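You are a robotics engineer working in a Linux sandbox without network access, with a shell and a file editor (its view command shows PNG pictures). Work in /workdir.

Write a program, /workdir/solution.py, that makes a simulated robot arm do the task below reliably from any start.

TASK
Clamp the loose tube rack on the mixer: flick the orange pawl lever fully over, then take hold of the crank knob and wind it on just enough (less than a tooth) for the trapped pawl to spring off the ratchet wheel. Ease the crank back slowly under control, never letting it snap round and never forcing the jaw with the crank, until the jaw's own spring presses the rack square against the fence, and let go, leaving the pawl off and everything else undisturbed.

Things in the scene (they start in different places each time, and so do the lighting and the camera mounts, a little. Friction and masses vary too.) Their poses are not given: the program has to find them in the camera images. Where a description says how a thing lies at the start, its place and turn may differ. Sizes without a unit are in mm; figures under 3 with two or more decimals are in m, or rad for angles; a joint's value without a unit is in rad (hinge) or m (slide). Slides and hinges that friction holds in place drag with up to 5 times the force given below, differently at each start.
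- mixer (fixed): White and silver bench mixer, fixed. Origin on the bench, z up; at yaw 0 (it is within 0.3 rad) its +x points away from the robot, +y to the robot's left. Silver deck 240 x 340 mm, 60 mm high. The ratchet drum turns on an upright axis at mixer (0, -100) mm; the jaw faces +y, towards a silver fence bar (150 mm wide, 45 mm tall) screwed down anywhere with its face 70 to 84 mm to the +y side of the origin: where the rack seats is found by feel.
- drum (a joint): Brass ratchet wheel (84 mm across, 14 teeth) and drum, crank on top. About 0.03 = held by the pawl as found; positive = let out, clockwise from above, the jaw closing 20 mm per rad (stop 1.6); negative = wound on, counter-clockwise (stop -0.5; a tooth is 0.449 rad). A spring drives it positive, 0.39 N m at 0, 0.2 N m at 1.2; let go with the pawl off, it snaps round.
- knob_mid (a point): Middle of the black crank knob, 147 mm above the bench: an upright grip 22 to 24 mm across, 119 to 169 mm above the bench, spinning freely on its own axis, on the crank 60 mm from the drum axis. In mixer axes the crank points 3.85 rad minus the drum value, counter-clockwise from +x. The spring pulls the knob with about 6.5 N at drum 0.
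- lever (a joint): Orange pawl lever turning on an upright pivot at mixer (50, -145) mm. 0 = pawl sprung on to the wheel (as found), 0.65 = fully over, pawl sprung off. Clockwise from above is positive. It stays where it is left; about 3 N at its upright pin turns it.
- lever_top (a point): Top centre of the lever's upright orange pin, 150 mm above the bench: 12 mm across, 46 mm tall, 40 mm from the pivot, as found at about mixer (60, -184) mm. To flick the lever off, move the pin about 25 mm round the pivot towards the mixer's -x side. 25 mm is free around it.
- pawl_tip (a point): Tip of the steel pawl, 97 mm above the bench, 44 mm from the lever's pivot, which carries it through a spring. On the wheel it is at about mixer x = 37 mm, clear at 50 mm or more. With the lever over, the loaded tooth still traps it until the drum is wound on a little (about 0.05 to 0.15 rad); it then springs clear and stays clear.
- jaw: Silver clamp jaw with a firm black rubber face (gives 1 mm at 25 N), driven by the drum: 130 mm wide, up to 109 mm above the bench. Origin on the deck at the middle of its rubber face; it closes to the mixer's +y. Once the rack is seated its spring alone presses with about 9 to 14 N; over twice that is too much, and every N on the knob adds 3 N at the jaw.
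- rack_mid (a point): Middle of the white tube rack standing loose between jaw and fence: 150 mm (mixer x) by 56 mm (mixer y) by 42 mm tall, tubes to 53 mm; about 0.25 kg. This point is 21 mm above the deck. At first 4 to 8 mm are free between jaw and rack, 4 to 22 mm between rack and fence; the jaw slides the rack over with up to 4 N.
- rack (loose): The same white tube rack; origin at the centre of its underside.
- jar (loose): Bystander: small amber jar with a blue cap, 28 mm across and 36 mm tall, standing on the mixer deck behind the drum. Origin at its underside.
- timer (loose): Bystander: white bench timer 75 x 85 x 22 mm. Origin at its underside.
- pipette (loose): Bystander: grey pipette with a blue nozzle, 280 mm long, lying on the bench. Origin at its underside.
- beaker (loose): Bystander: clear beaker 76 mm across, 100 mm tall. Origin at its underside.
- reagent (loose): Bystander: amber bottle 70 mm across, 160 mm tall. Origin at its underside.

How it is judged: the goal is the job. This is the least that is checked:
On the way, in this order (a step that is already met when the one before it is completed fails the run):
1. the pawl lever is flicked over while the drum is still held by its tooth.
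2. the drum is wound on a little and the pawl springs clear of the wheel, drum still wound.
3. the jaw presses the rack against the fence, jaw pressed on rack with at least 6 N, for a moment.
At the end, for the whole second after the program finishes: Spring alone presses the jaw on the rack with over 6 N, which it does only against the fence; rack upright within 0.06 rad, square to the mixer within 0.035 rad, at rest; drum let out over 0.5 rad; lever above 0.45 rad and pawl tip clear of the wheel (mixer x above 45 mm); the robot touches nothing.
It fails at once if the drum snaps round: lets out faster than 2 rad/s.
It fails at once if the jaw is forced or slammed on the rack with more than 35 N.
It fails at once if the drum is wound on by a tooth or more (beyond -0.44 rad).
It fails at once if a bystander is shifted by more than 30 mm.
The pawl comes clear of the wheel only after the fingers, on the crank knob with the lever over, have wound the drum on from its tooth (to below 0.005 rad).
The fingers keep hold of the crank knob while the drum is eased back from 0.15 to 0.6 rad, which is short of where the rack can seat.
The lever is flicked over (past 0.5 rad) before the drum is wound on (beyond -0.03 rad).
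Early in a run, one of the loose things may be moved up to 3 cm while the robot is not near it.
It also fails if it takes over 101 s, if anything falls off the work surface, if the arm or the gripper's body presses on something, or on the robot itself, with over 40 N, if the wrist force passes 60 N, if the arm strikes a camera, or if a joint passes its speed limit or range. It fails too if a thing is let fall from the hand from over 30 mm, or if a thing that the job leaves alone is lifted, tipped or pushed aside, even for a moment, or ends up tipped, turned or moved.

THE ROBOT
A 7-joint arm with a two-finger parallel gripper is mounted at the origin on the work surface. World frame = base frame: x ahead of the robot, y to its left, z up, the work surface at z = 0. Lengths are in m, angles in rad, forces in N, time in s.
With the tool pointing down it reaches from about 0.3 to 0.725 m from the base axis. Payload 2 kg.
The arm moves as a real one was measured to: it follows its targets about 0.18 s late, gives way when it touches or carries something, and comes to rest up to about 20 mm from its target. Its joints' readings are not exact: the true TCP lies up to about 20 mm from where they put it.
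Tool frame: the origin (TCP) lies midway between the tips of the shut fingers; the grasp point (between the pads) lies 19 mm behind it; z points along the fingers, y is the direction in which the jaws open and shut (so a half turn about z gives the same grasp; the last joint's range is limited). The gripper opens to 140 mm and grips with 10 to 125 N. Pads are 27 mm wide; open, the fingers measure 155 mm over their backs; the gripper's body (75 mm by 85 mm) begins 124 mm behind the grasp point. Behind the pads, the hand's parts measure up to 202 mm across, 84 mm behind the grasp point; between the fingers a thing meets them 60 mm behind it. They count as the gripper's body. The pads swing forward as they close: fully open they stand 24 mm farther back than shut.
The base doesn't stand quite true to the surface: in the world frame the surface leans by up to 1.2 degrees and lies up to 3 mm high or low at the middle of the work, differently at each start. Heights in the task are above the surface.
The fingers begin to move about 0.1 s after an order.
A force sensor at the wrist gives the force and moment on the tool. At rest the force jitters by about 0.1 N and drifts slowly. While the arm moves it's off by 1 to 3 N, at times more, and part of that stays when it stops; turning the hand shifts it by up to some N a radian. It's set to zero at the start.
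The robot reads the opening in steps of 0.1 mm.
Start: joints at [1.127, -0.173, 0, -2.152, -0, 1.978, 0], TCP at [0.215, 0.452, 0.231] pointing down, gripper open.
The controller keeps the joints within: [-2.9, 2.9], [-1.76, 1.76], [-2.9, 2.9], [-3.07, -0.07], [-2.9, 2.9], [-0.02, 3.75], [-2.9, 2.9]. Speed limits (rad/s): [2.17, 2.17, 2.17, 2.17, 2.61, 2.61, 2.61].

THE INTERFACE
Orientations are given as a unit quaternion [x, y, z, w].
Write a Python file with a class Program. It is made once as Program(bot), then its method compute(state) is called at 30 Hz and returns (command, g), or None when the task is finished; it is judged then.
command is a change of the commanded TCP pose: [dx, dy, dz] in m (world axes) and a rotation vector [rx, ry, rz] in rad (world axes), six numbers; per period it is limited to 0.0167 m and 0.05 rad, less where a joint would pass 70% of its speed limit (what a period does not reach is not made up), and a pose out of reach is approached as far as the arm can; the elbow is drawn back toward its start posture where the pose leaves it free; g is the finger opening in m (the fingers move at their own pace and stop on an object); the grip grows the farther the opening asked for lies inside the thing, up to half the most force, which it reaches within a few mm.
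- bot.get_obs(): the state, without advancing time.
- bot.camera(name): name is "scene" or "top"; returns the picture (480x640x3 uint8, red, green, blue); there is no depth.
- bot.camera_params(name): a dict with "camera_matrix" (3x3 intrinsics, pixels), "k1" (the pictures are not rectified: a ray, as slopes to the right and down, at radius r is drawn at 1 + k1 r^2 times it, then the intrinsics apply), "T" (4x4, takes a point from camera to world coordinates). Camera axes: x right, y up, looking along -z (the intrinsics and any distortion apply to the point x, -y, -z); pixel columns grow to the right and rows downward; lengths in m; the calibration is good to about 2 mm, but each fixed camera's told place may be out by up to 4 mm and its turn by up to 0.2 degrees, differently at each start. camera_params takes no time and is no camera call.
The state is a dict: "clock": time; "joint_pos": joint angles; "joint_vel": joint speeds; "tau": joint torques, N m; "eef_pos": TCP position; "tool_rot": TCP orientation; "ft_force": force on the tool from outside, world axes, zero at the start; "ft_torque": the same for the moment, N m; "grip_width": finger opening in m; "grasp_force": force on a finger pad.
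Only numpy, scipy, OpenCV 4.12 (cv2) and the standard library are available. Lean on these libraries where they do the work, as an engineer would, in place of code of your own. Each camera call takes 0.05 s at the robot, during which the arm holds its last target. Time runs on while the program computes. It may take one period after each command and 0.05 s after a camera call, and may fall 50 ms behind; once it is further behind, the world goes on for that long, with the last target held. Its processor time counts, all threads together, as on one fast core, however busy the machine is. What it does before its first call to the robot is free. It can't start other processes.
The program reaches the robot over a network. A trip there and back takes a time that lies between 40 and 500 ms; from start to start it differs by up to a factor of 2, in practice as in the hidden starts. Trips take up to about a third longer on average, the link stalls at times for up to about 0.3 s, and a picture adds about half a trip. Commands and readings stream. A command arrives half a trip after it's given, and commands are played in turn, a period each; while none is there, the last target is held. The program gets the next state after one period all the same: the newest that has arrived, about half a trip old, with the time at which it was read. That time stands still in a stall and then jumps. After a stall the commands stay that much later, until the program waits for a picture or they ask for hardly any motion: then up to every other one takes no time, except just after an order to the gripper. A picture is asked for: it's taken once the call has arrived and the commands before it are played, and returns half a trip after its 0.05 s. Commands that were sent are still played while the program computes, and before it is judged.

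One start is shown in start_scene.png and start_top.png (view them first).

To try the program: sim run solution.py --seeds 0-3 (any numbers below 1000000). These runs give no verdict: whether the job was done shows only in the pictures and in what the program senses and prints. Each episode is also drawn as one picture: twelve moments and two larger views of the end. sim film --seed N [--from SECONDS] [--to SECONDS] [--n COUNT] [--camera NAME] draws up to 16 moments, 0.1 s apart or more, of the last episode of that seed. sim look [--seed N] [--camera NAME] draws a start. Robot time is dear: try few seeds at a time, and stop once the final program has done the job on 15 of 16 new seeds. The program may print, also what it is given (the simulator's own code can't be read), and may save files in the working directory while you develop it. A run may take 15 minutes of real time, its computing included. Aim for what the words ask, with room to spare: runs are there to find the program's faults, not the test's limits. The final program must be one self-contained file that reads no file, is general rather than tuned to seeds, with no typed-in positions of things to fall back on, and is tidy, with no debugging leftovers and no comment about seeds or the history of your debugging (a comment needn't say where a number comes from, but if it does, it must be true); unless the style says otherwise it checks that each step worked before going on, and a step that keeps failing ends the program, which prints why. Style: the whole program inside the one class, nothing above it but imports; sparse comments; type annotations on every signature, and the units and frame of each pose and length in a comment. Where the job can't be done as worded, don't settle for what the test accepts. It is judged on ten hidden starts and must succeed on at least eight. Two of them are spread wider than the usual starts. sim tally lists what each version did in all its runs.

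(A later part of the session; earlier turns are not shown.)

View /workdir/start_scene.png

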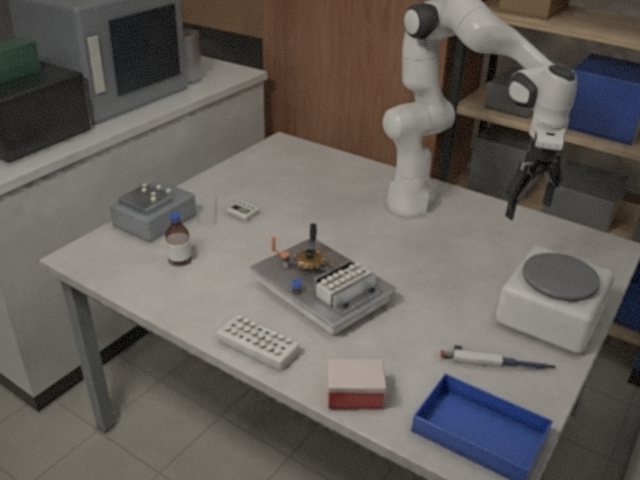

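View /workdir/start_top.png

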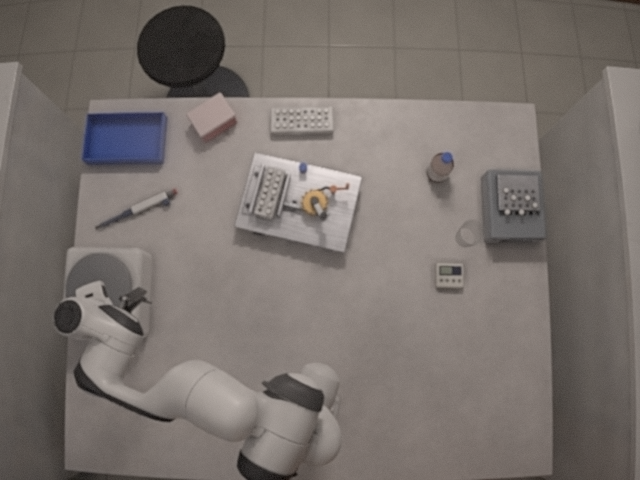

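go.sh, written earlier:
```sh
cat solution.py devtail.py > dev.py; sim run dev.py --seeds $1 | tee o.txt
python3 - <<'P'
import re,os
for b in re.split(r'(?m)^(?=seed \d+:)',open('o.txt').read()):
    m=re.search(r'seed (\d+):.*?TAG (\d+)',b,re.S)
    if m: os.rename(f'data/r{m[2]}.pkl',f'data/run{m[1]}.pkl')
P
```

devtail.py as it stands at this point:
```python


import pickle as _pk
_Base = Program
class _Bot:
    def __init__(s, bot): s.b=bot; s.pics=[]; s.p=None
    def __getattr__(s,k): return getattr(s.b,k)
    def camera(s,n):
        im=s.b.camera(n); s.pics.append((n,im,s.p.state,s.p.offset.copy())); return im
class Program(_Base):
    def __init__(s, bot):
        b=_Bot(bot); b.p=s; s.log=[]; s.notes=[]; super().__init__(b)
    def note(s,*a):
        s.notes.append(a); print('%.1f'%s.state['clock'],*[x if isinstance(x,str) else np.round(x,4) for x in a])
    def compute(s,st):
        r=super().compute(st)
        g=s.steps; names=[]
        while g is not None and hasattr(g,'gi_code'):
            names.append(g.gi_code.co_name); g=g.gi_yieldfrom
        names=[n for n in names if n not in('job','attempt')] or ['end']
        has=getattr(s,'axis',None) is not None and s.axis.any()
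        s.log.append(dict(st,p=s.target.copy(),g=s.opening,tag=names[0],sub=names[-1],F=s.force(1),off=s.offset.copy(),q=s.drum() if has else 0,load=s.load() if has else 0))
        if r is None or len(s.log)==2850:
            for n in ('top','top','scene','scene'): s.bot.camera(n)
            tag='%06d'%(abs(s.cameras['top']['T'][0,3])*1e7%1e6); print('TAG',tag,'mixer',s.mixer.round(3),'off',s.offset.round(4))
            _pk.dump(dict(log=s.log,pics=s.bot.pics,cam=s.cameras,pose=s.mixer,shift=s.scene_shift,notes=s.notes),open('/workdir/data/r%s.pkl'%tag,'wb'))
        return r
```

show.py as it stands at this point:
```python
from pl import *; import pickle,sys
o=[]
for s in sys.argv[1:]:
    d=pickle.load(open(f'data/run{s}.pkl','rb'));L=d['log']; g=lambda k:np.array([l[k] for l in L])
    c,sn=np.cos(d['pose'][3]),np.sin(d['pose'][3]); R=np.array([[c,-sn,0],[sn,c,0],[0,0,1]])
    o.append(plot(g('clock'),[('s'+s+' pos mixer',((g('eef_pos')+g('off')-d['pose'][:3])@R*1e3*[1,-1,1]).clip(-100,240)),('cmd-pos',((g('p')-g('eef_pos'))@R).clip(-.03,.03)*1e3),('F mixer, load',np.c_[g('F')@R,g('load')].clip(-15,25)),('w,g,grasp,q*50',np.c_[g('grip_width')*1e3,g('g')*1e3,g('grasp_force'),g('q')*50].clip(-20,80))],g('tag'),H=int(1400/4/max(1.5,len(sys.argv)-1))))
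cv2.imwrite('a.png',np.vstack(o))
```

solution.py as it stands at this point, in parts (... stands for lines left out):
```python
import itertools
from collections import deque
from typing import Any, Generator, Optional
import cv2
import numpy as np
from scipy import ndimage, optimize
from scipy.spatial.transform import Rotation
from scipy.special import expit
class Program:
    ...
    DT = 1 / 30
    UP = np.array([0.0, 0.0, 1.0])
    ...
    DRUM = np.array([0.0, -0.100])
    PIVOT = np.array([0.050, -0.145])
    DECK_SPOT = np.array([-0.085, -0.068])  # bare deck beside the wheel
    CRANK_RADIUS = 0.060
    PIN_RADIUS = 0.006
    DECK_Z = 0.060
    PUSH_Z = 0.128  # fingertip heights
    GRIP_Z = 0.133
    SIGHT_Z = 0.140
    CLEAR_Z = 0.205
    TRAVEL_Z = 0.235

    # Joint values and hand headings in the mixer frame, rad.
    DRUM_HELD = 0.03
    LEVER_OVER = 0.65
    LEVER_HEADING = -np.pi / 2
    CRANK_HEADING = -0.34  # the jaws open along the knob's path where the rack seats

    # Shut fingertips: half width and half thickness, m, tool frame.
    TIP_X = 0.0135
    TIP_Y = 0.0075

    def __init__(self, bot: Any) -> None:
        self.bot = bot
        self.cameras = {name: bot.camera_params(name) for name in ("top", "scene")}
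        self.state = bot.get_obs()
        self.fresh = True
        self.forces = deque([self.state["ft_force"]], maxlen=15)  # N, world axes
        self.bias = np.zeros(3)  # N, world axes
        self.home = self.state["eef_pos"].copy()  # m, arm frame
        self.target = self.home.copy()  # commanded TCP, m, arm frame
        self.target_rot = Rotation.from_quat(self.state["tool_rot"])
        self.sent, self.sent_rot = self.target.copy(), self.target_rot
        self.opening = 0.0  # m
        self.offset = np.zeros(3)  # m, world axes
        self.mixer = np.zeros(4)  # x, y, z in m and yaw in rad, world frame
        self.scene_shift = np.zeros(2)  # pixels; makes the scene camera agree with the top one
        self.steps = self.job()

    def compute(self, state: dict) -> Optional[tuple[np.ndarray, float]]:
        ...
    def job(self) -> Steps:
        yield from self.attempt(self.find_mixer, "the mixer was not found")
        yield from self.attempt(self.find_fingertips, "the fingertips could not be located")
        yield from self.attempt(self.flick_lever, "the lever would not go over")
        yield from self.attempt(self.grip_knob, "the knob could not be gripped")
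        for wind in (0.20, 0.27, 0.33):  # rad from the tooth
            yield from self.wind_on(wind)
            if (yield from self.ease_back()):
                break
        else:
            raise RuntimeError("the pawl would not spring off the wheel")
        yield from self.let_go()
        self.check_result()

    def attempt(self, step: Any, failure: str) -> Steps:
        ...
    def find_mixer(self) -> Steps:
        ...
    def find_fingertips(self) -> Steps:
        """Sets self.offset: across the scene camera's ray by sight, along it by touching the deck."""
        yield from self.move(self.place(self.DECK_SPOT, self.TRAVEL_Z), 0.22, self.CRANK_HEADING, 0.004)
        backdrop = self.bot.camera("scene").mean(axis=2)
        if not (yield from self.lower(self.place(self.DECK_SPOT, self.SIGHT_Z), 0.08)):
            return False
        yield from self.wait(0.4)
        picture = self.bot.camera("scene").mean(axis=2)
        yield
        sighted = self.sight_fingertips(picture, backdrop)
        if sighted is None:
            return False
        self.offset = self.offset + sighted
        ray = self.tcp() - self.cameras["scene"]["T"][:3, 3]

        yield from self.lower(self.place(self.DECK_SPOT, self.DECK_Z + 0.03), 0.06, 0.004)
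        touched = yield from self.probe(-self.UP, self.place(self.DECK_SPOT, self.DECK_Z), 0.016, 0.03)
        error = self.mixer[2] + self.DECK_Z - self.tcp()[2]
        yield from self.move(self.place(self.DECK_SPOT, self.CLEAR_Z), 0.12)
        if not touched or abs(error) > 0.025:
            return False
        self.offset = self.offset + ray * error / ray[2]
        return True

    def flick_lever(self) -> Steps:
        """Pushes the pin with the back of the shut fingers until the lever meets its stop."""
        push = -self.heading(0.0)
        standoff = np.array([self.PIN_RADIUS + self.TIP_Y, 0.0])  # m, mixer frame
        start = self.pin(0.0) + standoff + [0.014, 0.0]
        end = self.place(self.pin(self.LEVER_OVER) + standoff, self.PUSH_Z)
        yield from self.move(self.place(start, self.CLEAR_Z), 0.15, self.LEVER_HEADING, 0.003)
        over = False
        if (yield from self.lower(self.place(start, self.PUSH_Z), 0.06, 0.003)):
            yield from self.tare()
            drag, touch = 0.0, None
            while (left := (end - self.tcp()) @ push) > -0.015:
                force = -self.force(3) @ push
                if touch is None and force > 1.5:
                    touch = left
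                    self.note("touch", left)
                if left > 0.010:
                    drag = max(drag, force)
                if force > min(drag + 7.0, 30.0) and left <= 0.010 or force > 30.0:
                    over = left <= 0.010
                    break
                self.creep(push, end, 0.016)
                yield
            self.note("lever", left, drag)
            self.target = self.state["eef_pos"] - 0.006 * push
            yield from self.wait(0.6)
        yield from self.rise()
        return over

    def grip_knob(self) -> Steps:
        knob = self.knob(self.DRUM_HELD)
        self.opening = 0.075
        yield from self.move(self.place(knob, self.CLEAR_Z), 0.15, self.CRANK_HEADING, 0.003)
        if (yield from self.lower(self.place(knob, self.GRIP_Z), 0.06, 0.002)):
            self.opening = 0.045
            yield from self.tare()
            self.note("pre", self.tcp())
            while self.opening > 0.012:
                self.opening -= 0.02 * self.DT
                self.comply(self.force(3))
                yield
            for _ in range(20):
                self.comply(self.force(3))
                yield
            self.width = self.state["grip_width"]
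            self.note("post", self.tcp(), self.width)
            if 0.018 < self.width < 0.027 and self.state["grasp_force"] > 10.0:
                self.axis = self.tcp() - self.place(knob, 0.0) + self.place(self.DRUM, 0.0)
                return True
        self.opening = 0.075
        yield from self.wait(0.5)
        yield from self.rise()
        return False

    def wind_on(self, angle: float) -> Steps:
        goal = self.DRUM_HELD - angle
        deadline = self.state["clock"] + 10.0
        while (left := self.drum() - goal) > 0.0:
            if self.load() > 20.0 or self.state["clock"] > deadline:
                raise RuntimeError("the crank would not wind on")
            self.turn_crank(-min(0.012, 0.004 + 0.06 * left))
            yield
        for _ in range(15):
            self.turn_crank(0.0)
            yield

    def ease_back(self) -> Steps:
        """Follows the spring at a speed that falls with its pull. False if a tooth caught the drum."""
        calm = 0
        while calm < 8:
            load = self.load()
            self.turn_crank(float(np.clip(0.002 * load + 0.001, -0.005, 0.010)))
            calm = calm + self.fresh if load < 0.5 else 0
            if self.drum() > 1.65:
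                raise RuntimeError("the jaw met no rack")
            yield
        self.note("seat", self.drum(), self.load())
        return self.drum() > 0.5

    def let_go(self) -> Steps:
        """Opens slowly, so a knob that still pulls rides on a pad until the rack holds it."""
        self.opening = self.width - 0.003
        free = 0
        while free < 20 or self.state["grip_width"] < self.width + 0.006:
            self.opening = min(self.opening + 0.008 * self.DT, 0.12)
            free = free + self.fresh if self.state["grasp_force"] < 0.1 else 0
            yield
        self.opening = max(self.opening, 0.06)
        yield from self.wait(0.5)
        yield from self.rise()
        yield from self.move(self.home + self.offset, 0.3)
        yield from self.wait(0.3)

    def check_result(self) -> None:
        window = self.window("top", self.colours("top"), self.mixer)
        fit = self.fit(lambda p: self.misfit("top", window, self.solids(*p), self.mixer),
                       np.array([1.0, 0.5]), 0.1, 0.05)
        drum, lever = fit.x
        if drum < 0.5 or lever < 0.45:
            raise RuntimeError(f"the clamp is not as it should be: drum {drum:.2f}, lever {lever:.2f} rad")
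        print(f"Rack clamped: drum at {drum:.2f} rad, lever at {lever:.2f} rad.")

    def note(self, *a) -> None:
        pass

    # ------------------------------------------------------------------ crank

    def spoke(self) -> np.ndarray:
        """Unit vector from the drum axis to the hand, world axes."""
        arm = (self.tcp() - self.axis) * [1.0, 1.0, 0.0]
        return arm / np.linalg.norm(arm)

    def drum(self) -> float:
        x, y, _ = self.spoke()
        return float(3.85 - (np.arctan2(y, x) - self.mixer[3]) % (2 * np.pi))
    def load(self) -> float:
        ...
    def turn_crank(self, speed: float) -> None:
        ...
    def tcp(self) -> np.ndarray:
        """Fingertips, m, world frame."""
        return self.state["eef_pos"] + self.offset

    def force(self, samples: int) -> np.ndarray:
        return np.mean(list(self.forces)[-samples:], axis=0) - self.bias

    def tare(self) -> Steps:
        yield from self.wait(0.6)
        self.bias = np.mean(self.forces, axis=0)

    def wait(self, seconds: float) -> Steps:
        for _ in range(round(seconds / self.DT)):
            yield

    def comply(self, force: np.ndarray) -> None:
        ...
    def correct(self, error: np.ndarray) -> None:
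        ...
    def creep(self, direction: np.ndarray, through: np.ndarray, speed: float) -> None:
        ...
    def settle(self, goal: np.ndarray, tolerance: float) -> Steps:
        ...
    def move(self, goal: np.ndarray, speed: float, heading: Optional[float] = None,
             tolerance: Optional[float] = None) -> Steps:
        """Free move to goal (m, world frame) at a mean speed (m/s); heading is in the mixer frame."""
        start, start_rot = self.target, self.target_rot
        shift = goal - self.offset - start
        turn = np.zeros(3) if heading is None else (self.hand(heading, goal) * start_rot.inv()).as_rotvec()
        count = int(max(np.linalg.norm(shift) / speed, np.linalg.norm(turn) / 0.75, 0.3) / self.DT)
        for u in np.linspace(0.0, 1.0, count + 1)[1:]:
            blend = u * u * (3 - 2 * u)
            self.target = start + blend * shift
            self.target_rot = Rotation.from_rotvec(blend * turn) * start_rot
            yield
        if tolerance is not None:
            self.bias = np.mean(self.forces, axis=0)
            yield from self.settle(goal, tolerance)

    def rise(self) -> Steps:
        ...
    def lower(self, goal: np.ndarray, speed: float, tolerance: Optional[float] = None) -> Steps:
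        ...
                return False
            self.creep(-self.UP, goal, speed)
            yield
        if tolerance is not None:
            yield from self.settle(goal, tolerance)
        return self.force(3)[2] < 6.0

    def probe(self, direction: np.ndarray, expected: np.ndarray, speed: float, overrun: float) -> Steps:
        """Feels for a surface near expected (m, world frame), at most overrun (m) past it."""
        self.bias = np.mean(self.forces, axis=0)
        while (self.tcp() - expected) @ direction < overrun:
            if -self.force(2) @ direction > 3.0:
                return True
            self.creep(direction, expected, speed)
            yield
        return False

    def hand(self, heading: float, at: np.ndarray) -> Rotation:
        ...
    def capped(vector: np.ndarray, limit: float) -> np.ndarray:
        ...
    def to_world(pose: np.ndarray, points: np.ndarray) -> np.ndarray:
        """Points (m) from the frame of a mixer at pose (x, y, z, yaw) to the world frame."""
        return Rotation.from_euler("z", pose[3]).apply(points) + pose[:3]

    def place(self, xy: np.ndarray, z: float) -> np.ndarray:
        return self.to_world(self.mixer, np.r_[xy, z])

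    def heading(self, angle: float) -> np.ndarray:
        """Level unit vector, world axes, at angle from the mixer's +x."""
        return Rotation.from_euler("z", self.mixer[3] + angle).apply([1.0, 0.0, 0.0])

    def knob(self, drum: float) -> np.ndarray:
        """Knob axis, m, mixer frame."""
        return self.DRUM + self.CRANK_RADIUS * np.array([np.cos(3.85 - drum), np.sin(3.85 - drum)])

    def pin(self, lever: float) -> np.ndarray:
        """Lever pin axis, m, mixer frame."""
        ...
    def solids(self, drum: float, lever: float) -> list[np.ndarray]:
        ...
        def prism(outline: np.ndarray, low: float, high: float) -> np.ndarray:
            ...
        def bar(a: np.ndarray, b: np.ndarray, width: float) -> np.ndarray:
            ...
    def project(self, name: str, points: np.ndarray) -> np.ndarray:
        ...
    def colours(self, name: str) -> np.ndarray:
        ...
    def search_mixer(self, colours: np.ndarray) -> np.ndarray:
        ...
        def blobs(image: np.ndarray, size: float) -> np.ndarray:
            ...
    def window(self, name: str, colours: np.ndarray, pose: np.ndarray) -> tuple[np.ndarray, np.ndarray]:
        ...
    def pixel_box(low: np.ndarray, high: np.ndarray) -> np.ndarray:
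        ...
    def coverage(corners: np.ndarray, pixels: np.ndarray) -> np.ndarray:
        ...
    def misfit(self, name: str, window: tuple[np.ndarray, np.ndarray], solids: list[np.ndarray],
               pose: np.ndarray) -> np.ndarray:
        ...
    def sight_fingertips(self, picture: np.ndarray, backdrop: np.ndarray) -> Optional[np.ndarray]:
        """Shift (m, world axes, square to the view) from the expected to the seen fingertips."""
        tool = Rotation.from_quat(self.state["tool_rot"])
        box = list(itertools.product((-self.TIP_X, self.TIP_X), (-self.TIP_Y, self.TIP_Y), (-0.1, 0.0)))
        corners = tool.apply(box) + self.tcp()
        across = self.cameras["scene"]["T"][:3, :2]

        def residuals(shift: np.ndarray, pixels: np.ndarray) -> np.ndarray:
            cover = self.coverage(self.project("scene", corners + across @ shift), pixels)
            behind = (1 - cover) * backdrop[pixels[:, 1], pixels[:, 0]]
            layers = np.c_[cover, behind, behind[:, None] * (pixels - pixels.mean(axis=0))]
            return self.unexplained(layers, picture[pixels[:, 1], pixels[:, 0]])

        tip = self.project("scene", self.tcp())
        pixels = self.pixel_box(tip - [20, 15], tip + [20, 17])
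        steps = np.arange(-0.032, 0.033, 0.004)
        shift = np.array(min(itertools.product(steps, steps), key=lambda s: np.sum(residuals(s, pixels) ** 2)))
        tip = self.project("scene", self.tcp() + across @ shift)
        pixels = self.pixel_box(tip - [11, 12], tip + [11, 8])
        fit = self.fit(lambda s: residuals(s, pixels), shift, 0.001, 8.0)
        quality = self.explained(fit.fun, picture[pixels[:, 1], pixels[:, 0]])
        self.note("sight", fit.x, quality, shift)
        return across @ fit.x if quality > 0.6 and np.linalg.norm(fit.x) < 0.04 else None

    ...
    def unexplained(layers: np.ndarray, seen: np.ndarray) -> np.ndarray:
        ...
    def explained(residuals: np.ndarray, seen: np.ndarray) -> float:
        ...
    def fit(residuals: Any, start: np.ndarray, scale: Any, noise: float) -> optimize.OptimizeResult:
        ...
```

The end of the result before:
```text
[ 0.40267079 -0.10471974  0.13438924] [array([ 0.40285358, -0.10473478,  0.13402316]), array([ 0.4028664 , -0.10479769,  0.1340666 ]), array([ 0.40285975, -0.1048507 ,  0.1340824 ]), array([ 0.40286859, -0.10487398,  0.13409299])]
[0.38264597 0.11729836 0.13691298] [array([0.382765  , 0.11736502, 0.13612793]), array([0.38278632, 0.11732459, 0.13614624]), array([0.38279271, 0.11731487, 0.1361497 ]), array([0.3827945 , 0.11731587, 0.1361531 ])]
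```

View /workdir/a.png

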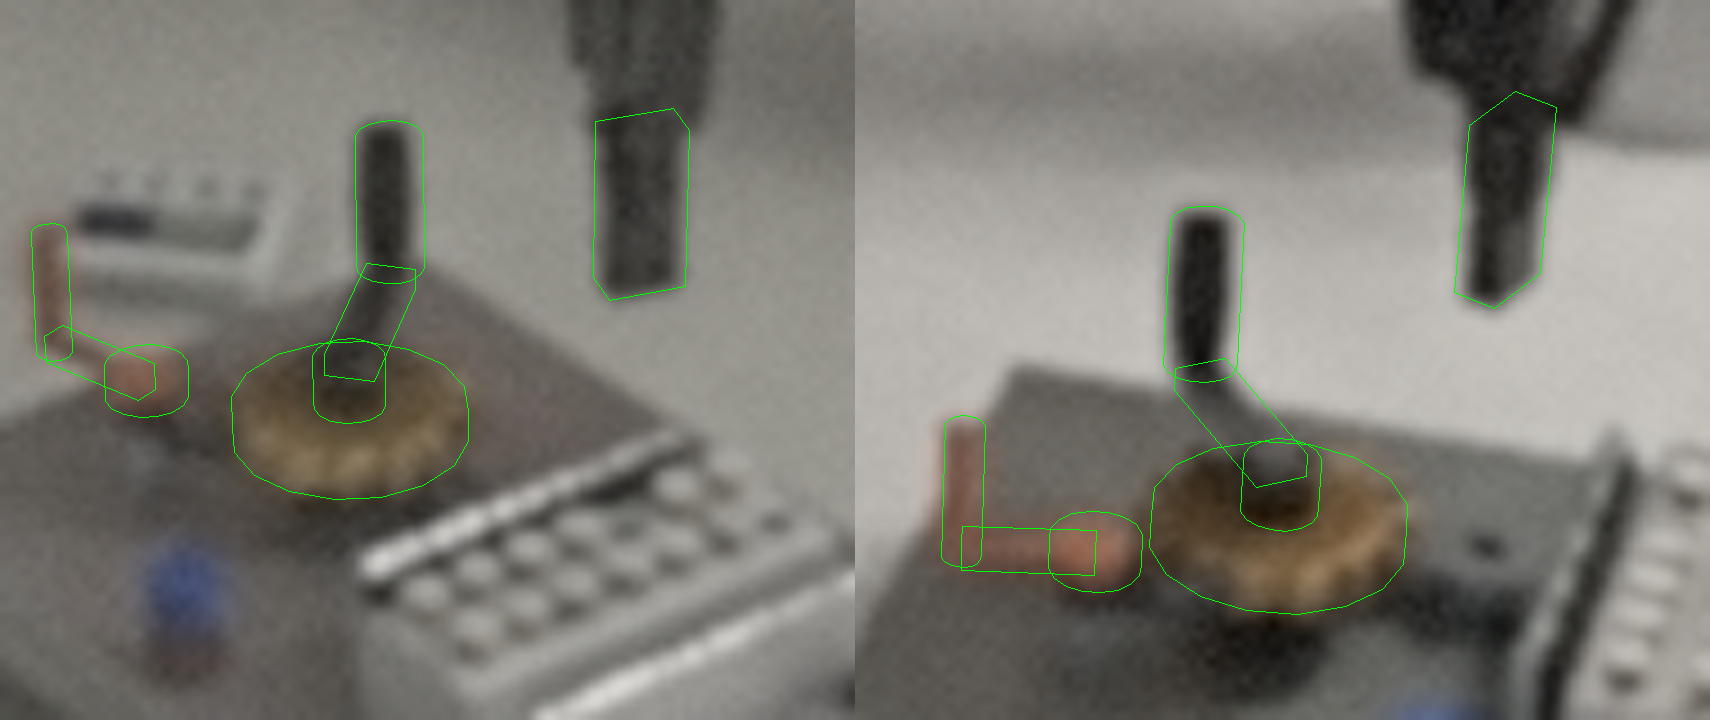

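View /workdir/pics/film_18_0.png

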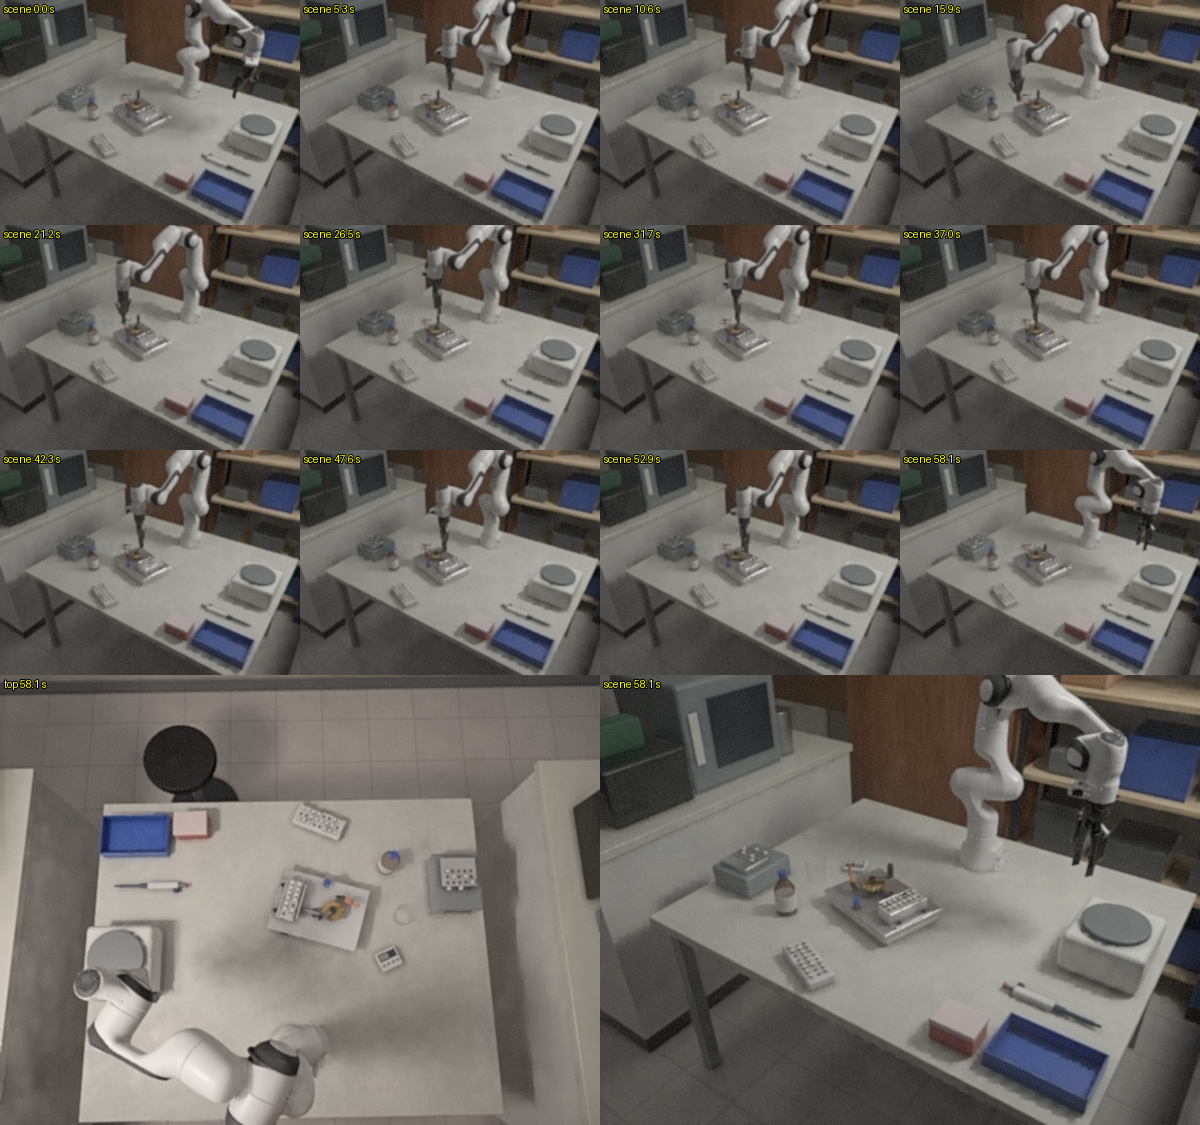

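```bash
cd /workdir; python3 - <<'E'
s=open('solution.py').read()
def rep(a,b):
    global s
    assert s.count(a)==1,a
    s=s.replace(a,b)
def between(a,b,new):
    global s
    i=s.index(a); j=s.index(b,i); s=s[:i]+new+s[j:]
rep('''    # Shut fingertips: half width and half thickness, m, tool frame.
    TIP_X = 0.0135
    TIP_Y = 0.0075
''','''    # Shut fingers, m, tool frame: half thickness, and the box they make in a picture.
    FINGER_BACK = 0.0075
    FINGER_BOX = ((-0.0130, 0.0130), (-0.005, 0.005), (-0.100, -0.007))
''')
rep('''        box = list(itertools.product((-self.TIP_X, self.TIP_X), (-self.TIP_Y, self.TIP_Y), (-0.1, 0.0)))
        corners = tool.apply(box) + self.tcp()
''','''        corners = tool.apply(list(itertools.product(*self.FINGER_BOX))) + self.tcp()
''')
rep('''        self.note("sight", fit.x, quality, shift)\n''','')
rep('''    def note(self, *a) -> None:
        pass

''','')
rep('''        self.steps = self.job()
''','''        self.lever_touched = False
        self.axis = np.zeros(3)  # drum axis as felt through the knob, m, world frame
        self.steps = self.job()
''')
rep("(0.20, 0.27, 0.33)","(0.17, 0.24, 0.30)")
between("    def flick_lever","    def wind_on",'''    def flick_lever(self) -> Steps:
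        """Pushes the pin with the back of the shut fingers until the lever meets its stop."""
        standoff = np.array([self.PIN_RADIUS + self.FINGER_BACK, 0.0])  # m, mixer frame
        start = self.pin(0.0) + standoff + [0.016, 0.0]
        first, last = (self.place(self.pin(a) + standoff, self.PUSH_Z) for a in (0.0, self.LEVER_OVER))
        push = Rotation.from_euler("z", self.mixer[3]).apply([-1.0, 0.0, 0.0])
        yield from self.move(self.place(start, self.CLEAR_Z), 0.15, self.LEVER_HEADING, 0.004)
        over = False
        if (yield from self.lower(self.place(start, self.PUSH_Z), 0.045, 0.004)):
            if (yield from self.probe(push, first, 0.016, 0.035, 2.0)):
                if not self.lever_touched:
                    self.refine_offset((first - self.tcp()) @ push, push)
                self.lever_touched = True
                over = yield from self.push_to_stop(push, last)
            self.target = self.state["eef_pos"] - 0.006 * push
            yield from self.wait(0.6)
        yield from self.rise()
        return over

    def refine_offset(self, error: float, normal: np.ndarray) -> None:
        """Takes up a touch error (m along normal) in the level direction the scene camera sees worst."""
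        ray = (self.tcp() - self.cameras["scene"]["T"][:3, 3]) * [1.0, 1.0, 0.0]
        self.offset = self.offset + self.capped(ray * error / (ray @ normal), 0.012)

    def push_to_stop(self, push: np.ndarray, stop: np.ndarray) -> Steps:
        """True once the force rises clearly above the lever's drag near stop (m, world frame)."""
        drag = 3.0  # N
        deadline = self.state["clock"] + 10.0
        while (left := (stop - self.tcp()) @ push) > -0.012 and self.state["clock"] < deadline:
            force = -self.force(4) @ push
            if left > 0.006:
                drag = max(drag, force)
            if force > min(drag + 7.0, 30.0):
                return left <= 0.006
            self.creep(push, stop, 0.018)
            yield
        return False

    def grip_knob(self) -> Steps:
        knob = self.knob(self.DRUM_HELD)
        self.opening = 0.07
        yield from self.move(self.place(knob, self.CLEAR_Z), 0.15, self.CRANK_HEADING, 0.004)
        if (yield from self.lower(self.place(knob, self.GRIP_Z), 0.045, 0.0025)):
            yield from self.wait(0.6)
            self.tare()
            for self.opening in np.r_[np.linspace(0.06, 0.012, 60), np.full(24, 0.012)]:
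                self.comply(self.force(3))
                yield
            if 0.015 < self.state["grip_width"] < 0.028 and self.state["grasp_force"] > 15.0:
                self.axis = self.tcp() - self.place(knob, 0.0) + self.place(self.DRUM, 0.0)
                return True
        self.opening = 0.07
        yield from self.wait(0.6)
        yield from self.rise()
        return False

''')
between("    def ease_back","    def check_result",'''    def ease_back(self) -> Steps:
        """Follows the spring at a speed that falls with its pull. False if it stops short of a seat."""
        angles, loads = [], []
        deadline = self.state["clock"] + 40.0
        while True:
            drum, load = self.drum(), self.load()
            if drum > 1.68 or self.state["clock"] > deadline:
                raise RuntimeError("the jaw did not come to rest on the rack")
            if self.fresh:
                angles.append(drum)
                loads.append(load)
                if self.come_to_rest(np.array(angles), np.array(loads)):
                    return drum > 0.55
            self.turn_crank(float(np.clip(0.002 * load, -0.005, 0.010)))
            yield

    @staticmethod
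    def come_to_rest(angles: np.ndarray, loads: np.ndarray) -> bool:
        """The crank has stopped and its pull has gone, or has dropped more than sliding the rack takes."""
        if len(angles) < 12 or angles[-1] - angles[-12] > 0.015:
            return False
        before = loads[np.abs(angles - (angles[-1] - 0.12)) < 0.05]
        limit = max(np.median(before) - 2.4, 0.8) if len(before) else 0.8  # N
        return bool(np.mean(loads[-4:]) < limit)

    def let_go(self) -> Steps:
        """Opens slowly, so a knob that still pulls rides on a pad until the rack holds it."""
        held = self.state["grip_width"]
        self.opening = held - 0.003
        free = 0
        while free < 20 or self.state["grip_width"] < held + 0.008:
            if self.opening > 0.12:
                raise RuntimeError("the crank still pulls on the open fingers")
            if self.fresh:
                self.opening += 0.008 * self.DT
                free = free + 1 if self.state["grasp_force"] < 0.05 else 0
            yield
        self.opening = max(self.opening, 0.06)
        yield from self.wait(0.5)
        yield from self.rise()
        yield from self.move(self.home + self.offset, 0.25)
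        yield from self.wait(0.3)

''')
rep('''    def tare(self) -> Steps:
        yield from self.wait(0.6)
''','''    def tare(self) -> None:
''')
s=s.replace("            self.bias = np.mean(self.forces, axis=0)\n            yield from","            self.tare()\n            yield from")
s=s.replace('''"""
        self.bias = np.mean(self.forces, axis=0)
''','''"""
        self.tare()
''')
rep("speed: float, overrun: float) -> Steps:","speed: float, overrun: float,\n              threshold: float) -> Steps:")
rep("@ direction > 3.0:","@ direction > threshold:")
rep("if -self.force(2) @ direction","if -self.force(3) @ direction")
rep("0.016, 0.03)","0.016, 0.03, 3.0)")
between("    def heading(self","    def knob(self","")
open('solution.py','w').write(s)
t=open('devtail.py').read()
t=t.replace("    def compute(s,st):","""    def refine_offset(s,e,n):
        s.note('pin touch err mm',e*1e3); super().refine_offset(e,n)
    def compute(s,st):""")
open('devtail.py','w').write(t)
E
cat > summ.py <<'E'
import pickle,sys,numpy as np,cv2
from solution import Program
T=[]
for s in sys.argv[1:]:
    d=pickle.load(open(f'data/run{s}.pkl','rb'));L=d['log']; g=lambda k:np.array([l[k] for l in L])
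    c,sn=np.cos(d['pose'][3]),np.sin(d['pose'][3]); R=np.array([[c,-sn,0],[sn,c,0],[0,0,1]])
    P=(g('eef_pos')+g('off')-d['pose'][:3])@R*1e3; tag=g('tag');sub=g('sub');t=g('clock');q=g('q');ld=g('load');F=g('F')@R
    class B:
        get_obs=lambda s:L[0]; camera_params=lambda s,n:d['cam'][n]
    p=Program(B()); p.mixer=d['pose']; p.scene_shift=d['shift']
    try:
        i=np.where(sub=='push_to_stop')[0]; k=np.where((tag=='grip_knob')&(sub=='grip_knob'))[0]; e=np.where(tag=='ease_back')[0]; w=np.where(tag=='wind_on')[0]
        lg=np.where((tag=='let_go')&(sub=='let_go'))[0]
        cr=np.r_[w,e,lg]; cr.sort(); dt=np.diff(t[cr]); v=(np.diff(q[cr])/np.maximum(dt,1e-3))[dt>.01]
        print(s,'T%.0f'%t[-1],'push',P[i[0]].round(0),P[i[-1]].round(0),'F%.0f'%F[i,0].max(),'| grip shift',(P[k[-1]]-np.r_[p.knob(.03)*1e3,133]).round(1),'F%.1f'%np.linalg.norm(F[k],axis=1).max(),'w%.1f'%(g('grip_width')[k[-1]]*1e3),
          '| qmin %.2f seat %.2f vmax %.2f minload %.1f endload %.1f after %.1f letgo %.1fs'%(q[cr].min(),q[e[-1]],v.max(),ld[np.r_[e,lg[:20]]].min(),ld[e[-1]],ld[lg[-10:]].mean(),t[lg[-1]]-t[lg[0]]), 'touch after',g('grasp_force')[lg[-1]:].max())
    except Exception as ex: print(s,'incomplete',ex)
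    row=[]
    for ims in ([d['pics'][0][1]],[x[1] for x in d['pics'][-4:-2]]):
        X,Y=np.meshgrid(np.arange(.13,-.13,-.001),np.arange(.13,-.21,-.001),indexing='ij')
        uv=p.project('top',p.to_world(p.mixer,np.c_[X.ravel(),Y.ravel(),X.ravel()*0+.1])).reshape(*X.shape,2)
        im=cv2.remap(np.mean(ims,0).astype(np.float32),uv.astype(np.float32),None,cv2.INTER_CUBIC)[...,::-1]
        im=(im*190/np.percentile(im,90)).clip(0,255).astype(np.uint8).copy(); cv2.putText(im,s,(5,20),0,.7,(0,0,255),2); row.append(im)
    T.append(np.vstack(row))
while len(T)%4: T.append(T[0]*0)
cv2.imwrite('b.png',cv2.resize(np.vstack([np.hstack(T[i:i+4]) for i in range(0,len(T),4)]),None,fx=1.35,fy=1.35,interpolation=cv2.INTER_CUBIC))
E
bash go.sh 8-11; python3 summ.py 8 9 10 11; python3 show.py 9 11
```

View /workdir/a.png

View /workdir/b.png

```text
seed 8: ran (52.62 s, 0.07 s of it while the program computed)
  peaks (forces smoothed over 0.04 s; joint_speed as a share of its limit): {'wrist_N': 16.13, 'joint_speed': 0.42}
  printed:
    17.6 pin touch err mm 5.4929
    Rack clamped: drum at 1.04 rad, lever at 0.65 rad.
    TAG 091020 mixer [0.514 0.073 0.    0.183] off [-0.0049  0.0062 -0.0057]
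seed 9: ran (58.67 s, 0.08 s of it while the program computed)
  peaks (forces smoothed over 0.04 s; joint_speed as a share of its limit): {'wrist_N': 16.96, 'joint_speed': 0.43}
  printed:
    17.3 pin touch err mm 3.3182
    Rack clamped: drum at 1.37 rad, lever at 0.58 rad.
    TAG 974418 mixer [ 0.581 -0.032  0.     0.172] off [-0.0006  0.0088 -0.006 ]
seed 10: ran (51.98 s, 0.07 s of it while the program computed)
  peaks (forces smoothed over 0.04 s; joint_speed as a share of its limit): {'wrist_N': 16.21, 'joint_speed': 0.41}
  printed:
    18.2 pin touch err mm 0.5869
    Rack clamped: drum at 0.84 rad, lever at 0.65 rad.
    TAG 253495 mixer [ 0.574 -0.021  0.    -0.196] off [-0.0047  0.0096 -0.0073]
seed 11: ran (57.37 s)
  peaks (forces smoothed over 0.04 s; joint_speed as a share of its limit): {'wrist_N': 19.84, 'joint_speed': 0.38}
  printed:
    17.0 pin touch err mm 1.2179
    Rack clamped: drum at 1.38 rad, lever at 0.63 rad.
    TAG 598598 mixer [ 0.499  0.101  0.    -0.276] off [-0.0129  0.0055 -0.0012]
seed 8 drawn, picture: /workdir/pics/film_22_8.png
seed 9 drawn, picture: /workdir/pics/film_22_9.png
seed 10 drawn, picture: /workdir/pics/film_22_10.png
seed 11 drawn, picture: /workdir/pics/film_22_11.png
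4 run
8 T50 push [  73. -187.  127.] [  48. -182.  131.] F13 | grip shift [-0.2 -0.9 -3.3] F5.2 w19.6 | qmin -0.17 seat 1.02 vmax 0.18 minload 0.0 endload 1.1 after -0.1 letgo 1.7s touch after 0.0
9 T56 push [  73. -187.  129.] [  48. -185.  130.] F13 | grip shift [ 0.7 -3.  -0. ] F1.1 w19.5 | qmin -0.17 seat 1.39 vmax 0.20 minload 0.4 endload 0.8 after -0.2 letgo 1.7s touch after 0.0
10 T49 push [  73. -184.  130.] [  48. -184.  130.] F14 | grip shift [ 0.2  0.9 -4.1] F5.0 w19.7 | qmin -0.17 seat 0.84 vmax 0.19 minload 0.6 endload 1.3 after -0.4 letgo 1.7s touch after 0.0
11 T55 push [  73. -185.  129.] [  47. -185.  129.] F16 | grip shift [ 1.9 -1.5 -3.5] F8.9 w19.7 | qmin -0.18 seat 1.39 vmax 0.17 minload -0.1 endload 0.7 after -0.2 letgo 1.7s touch after 0.0
```

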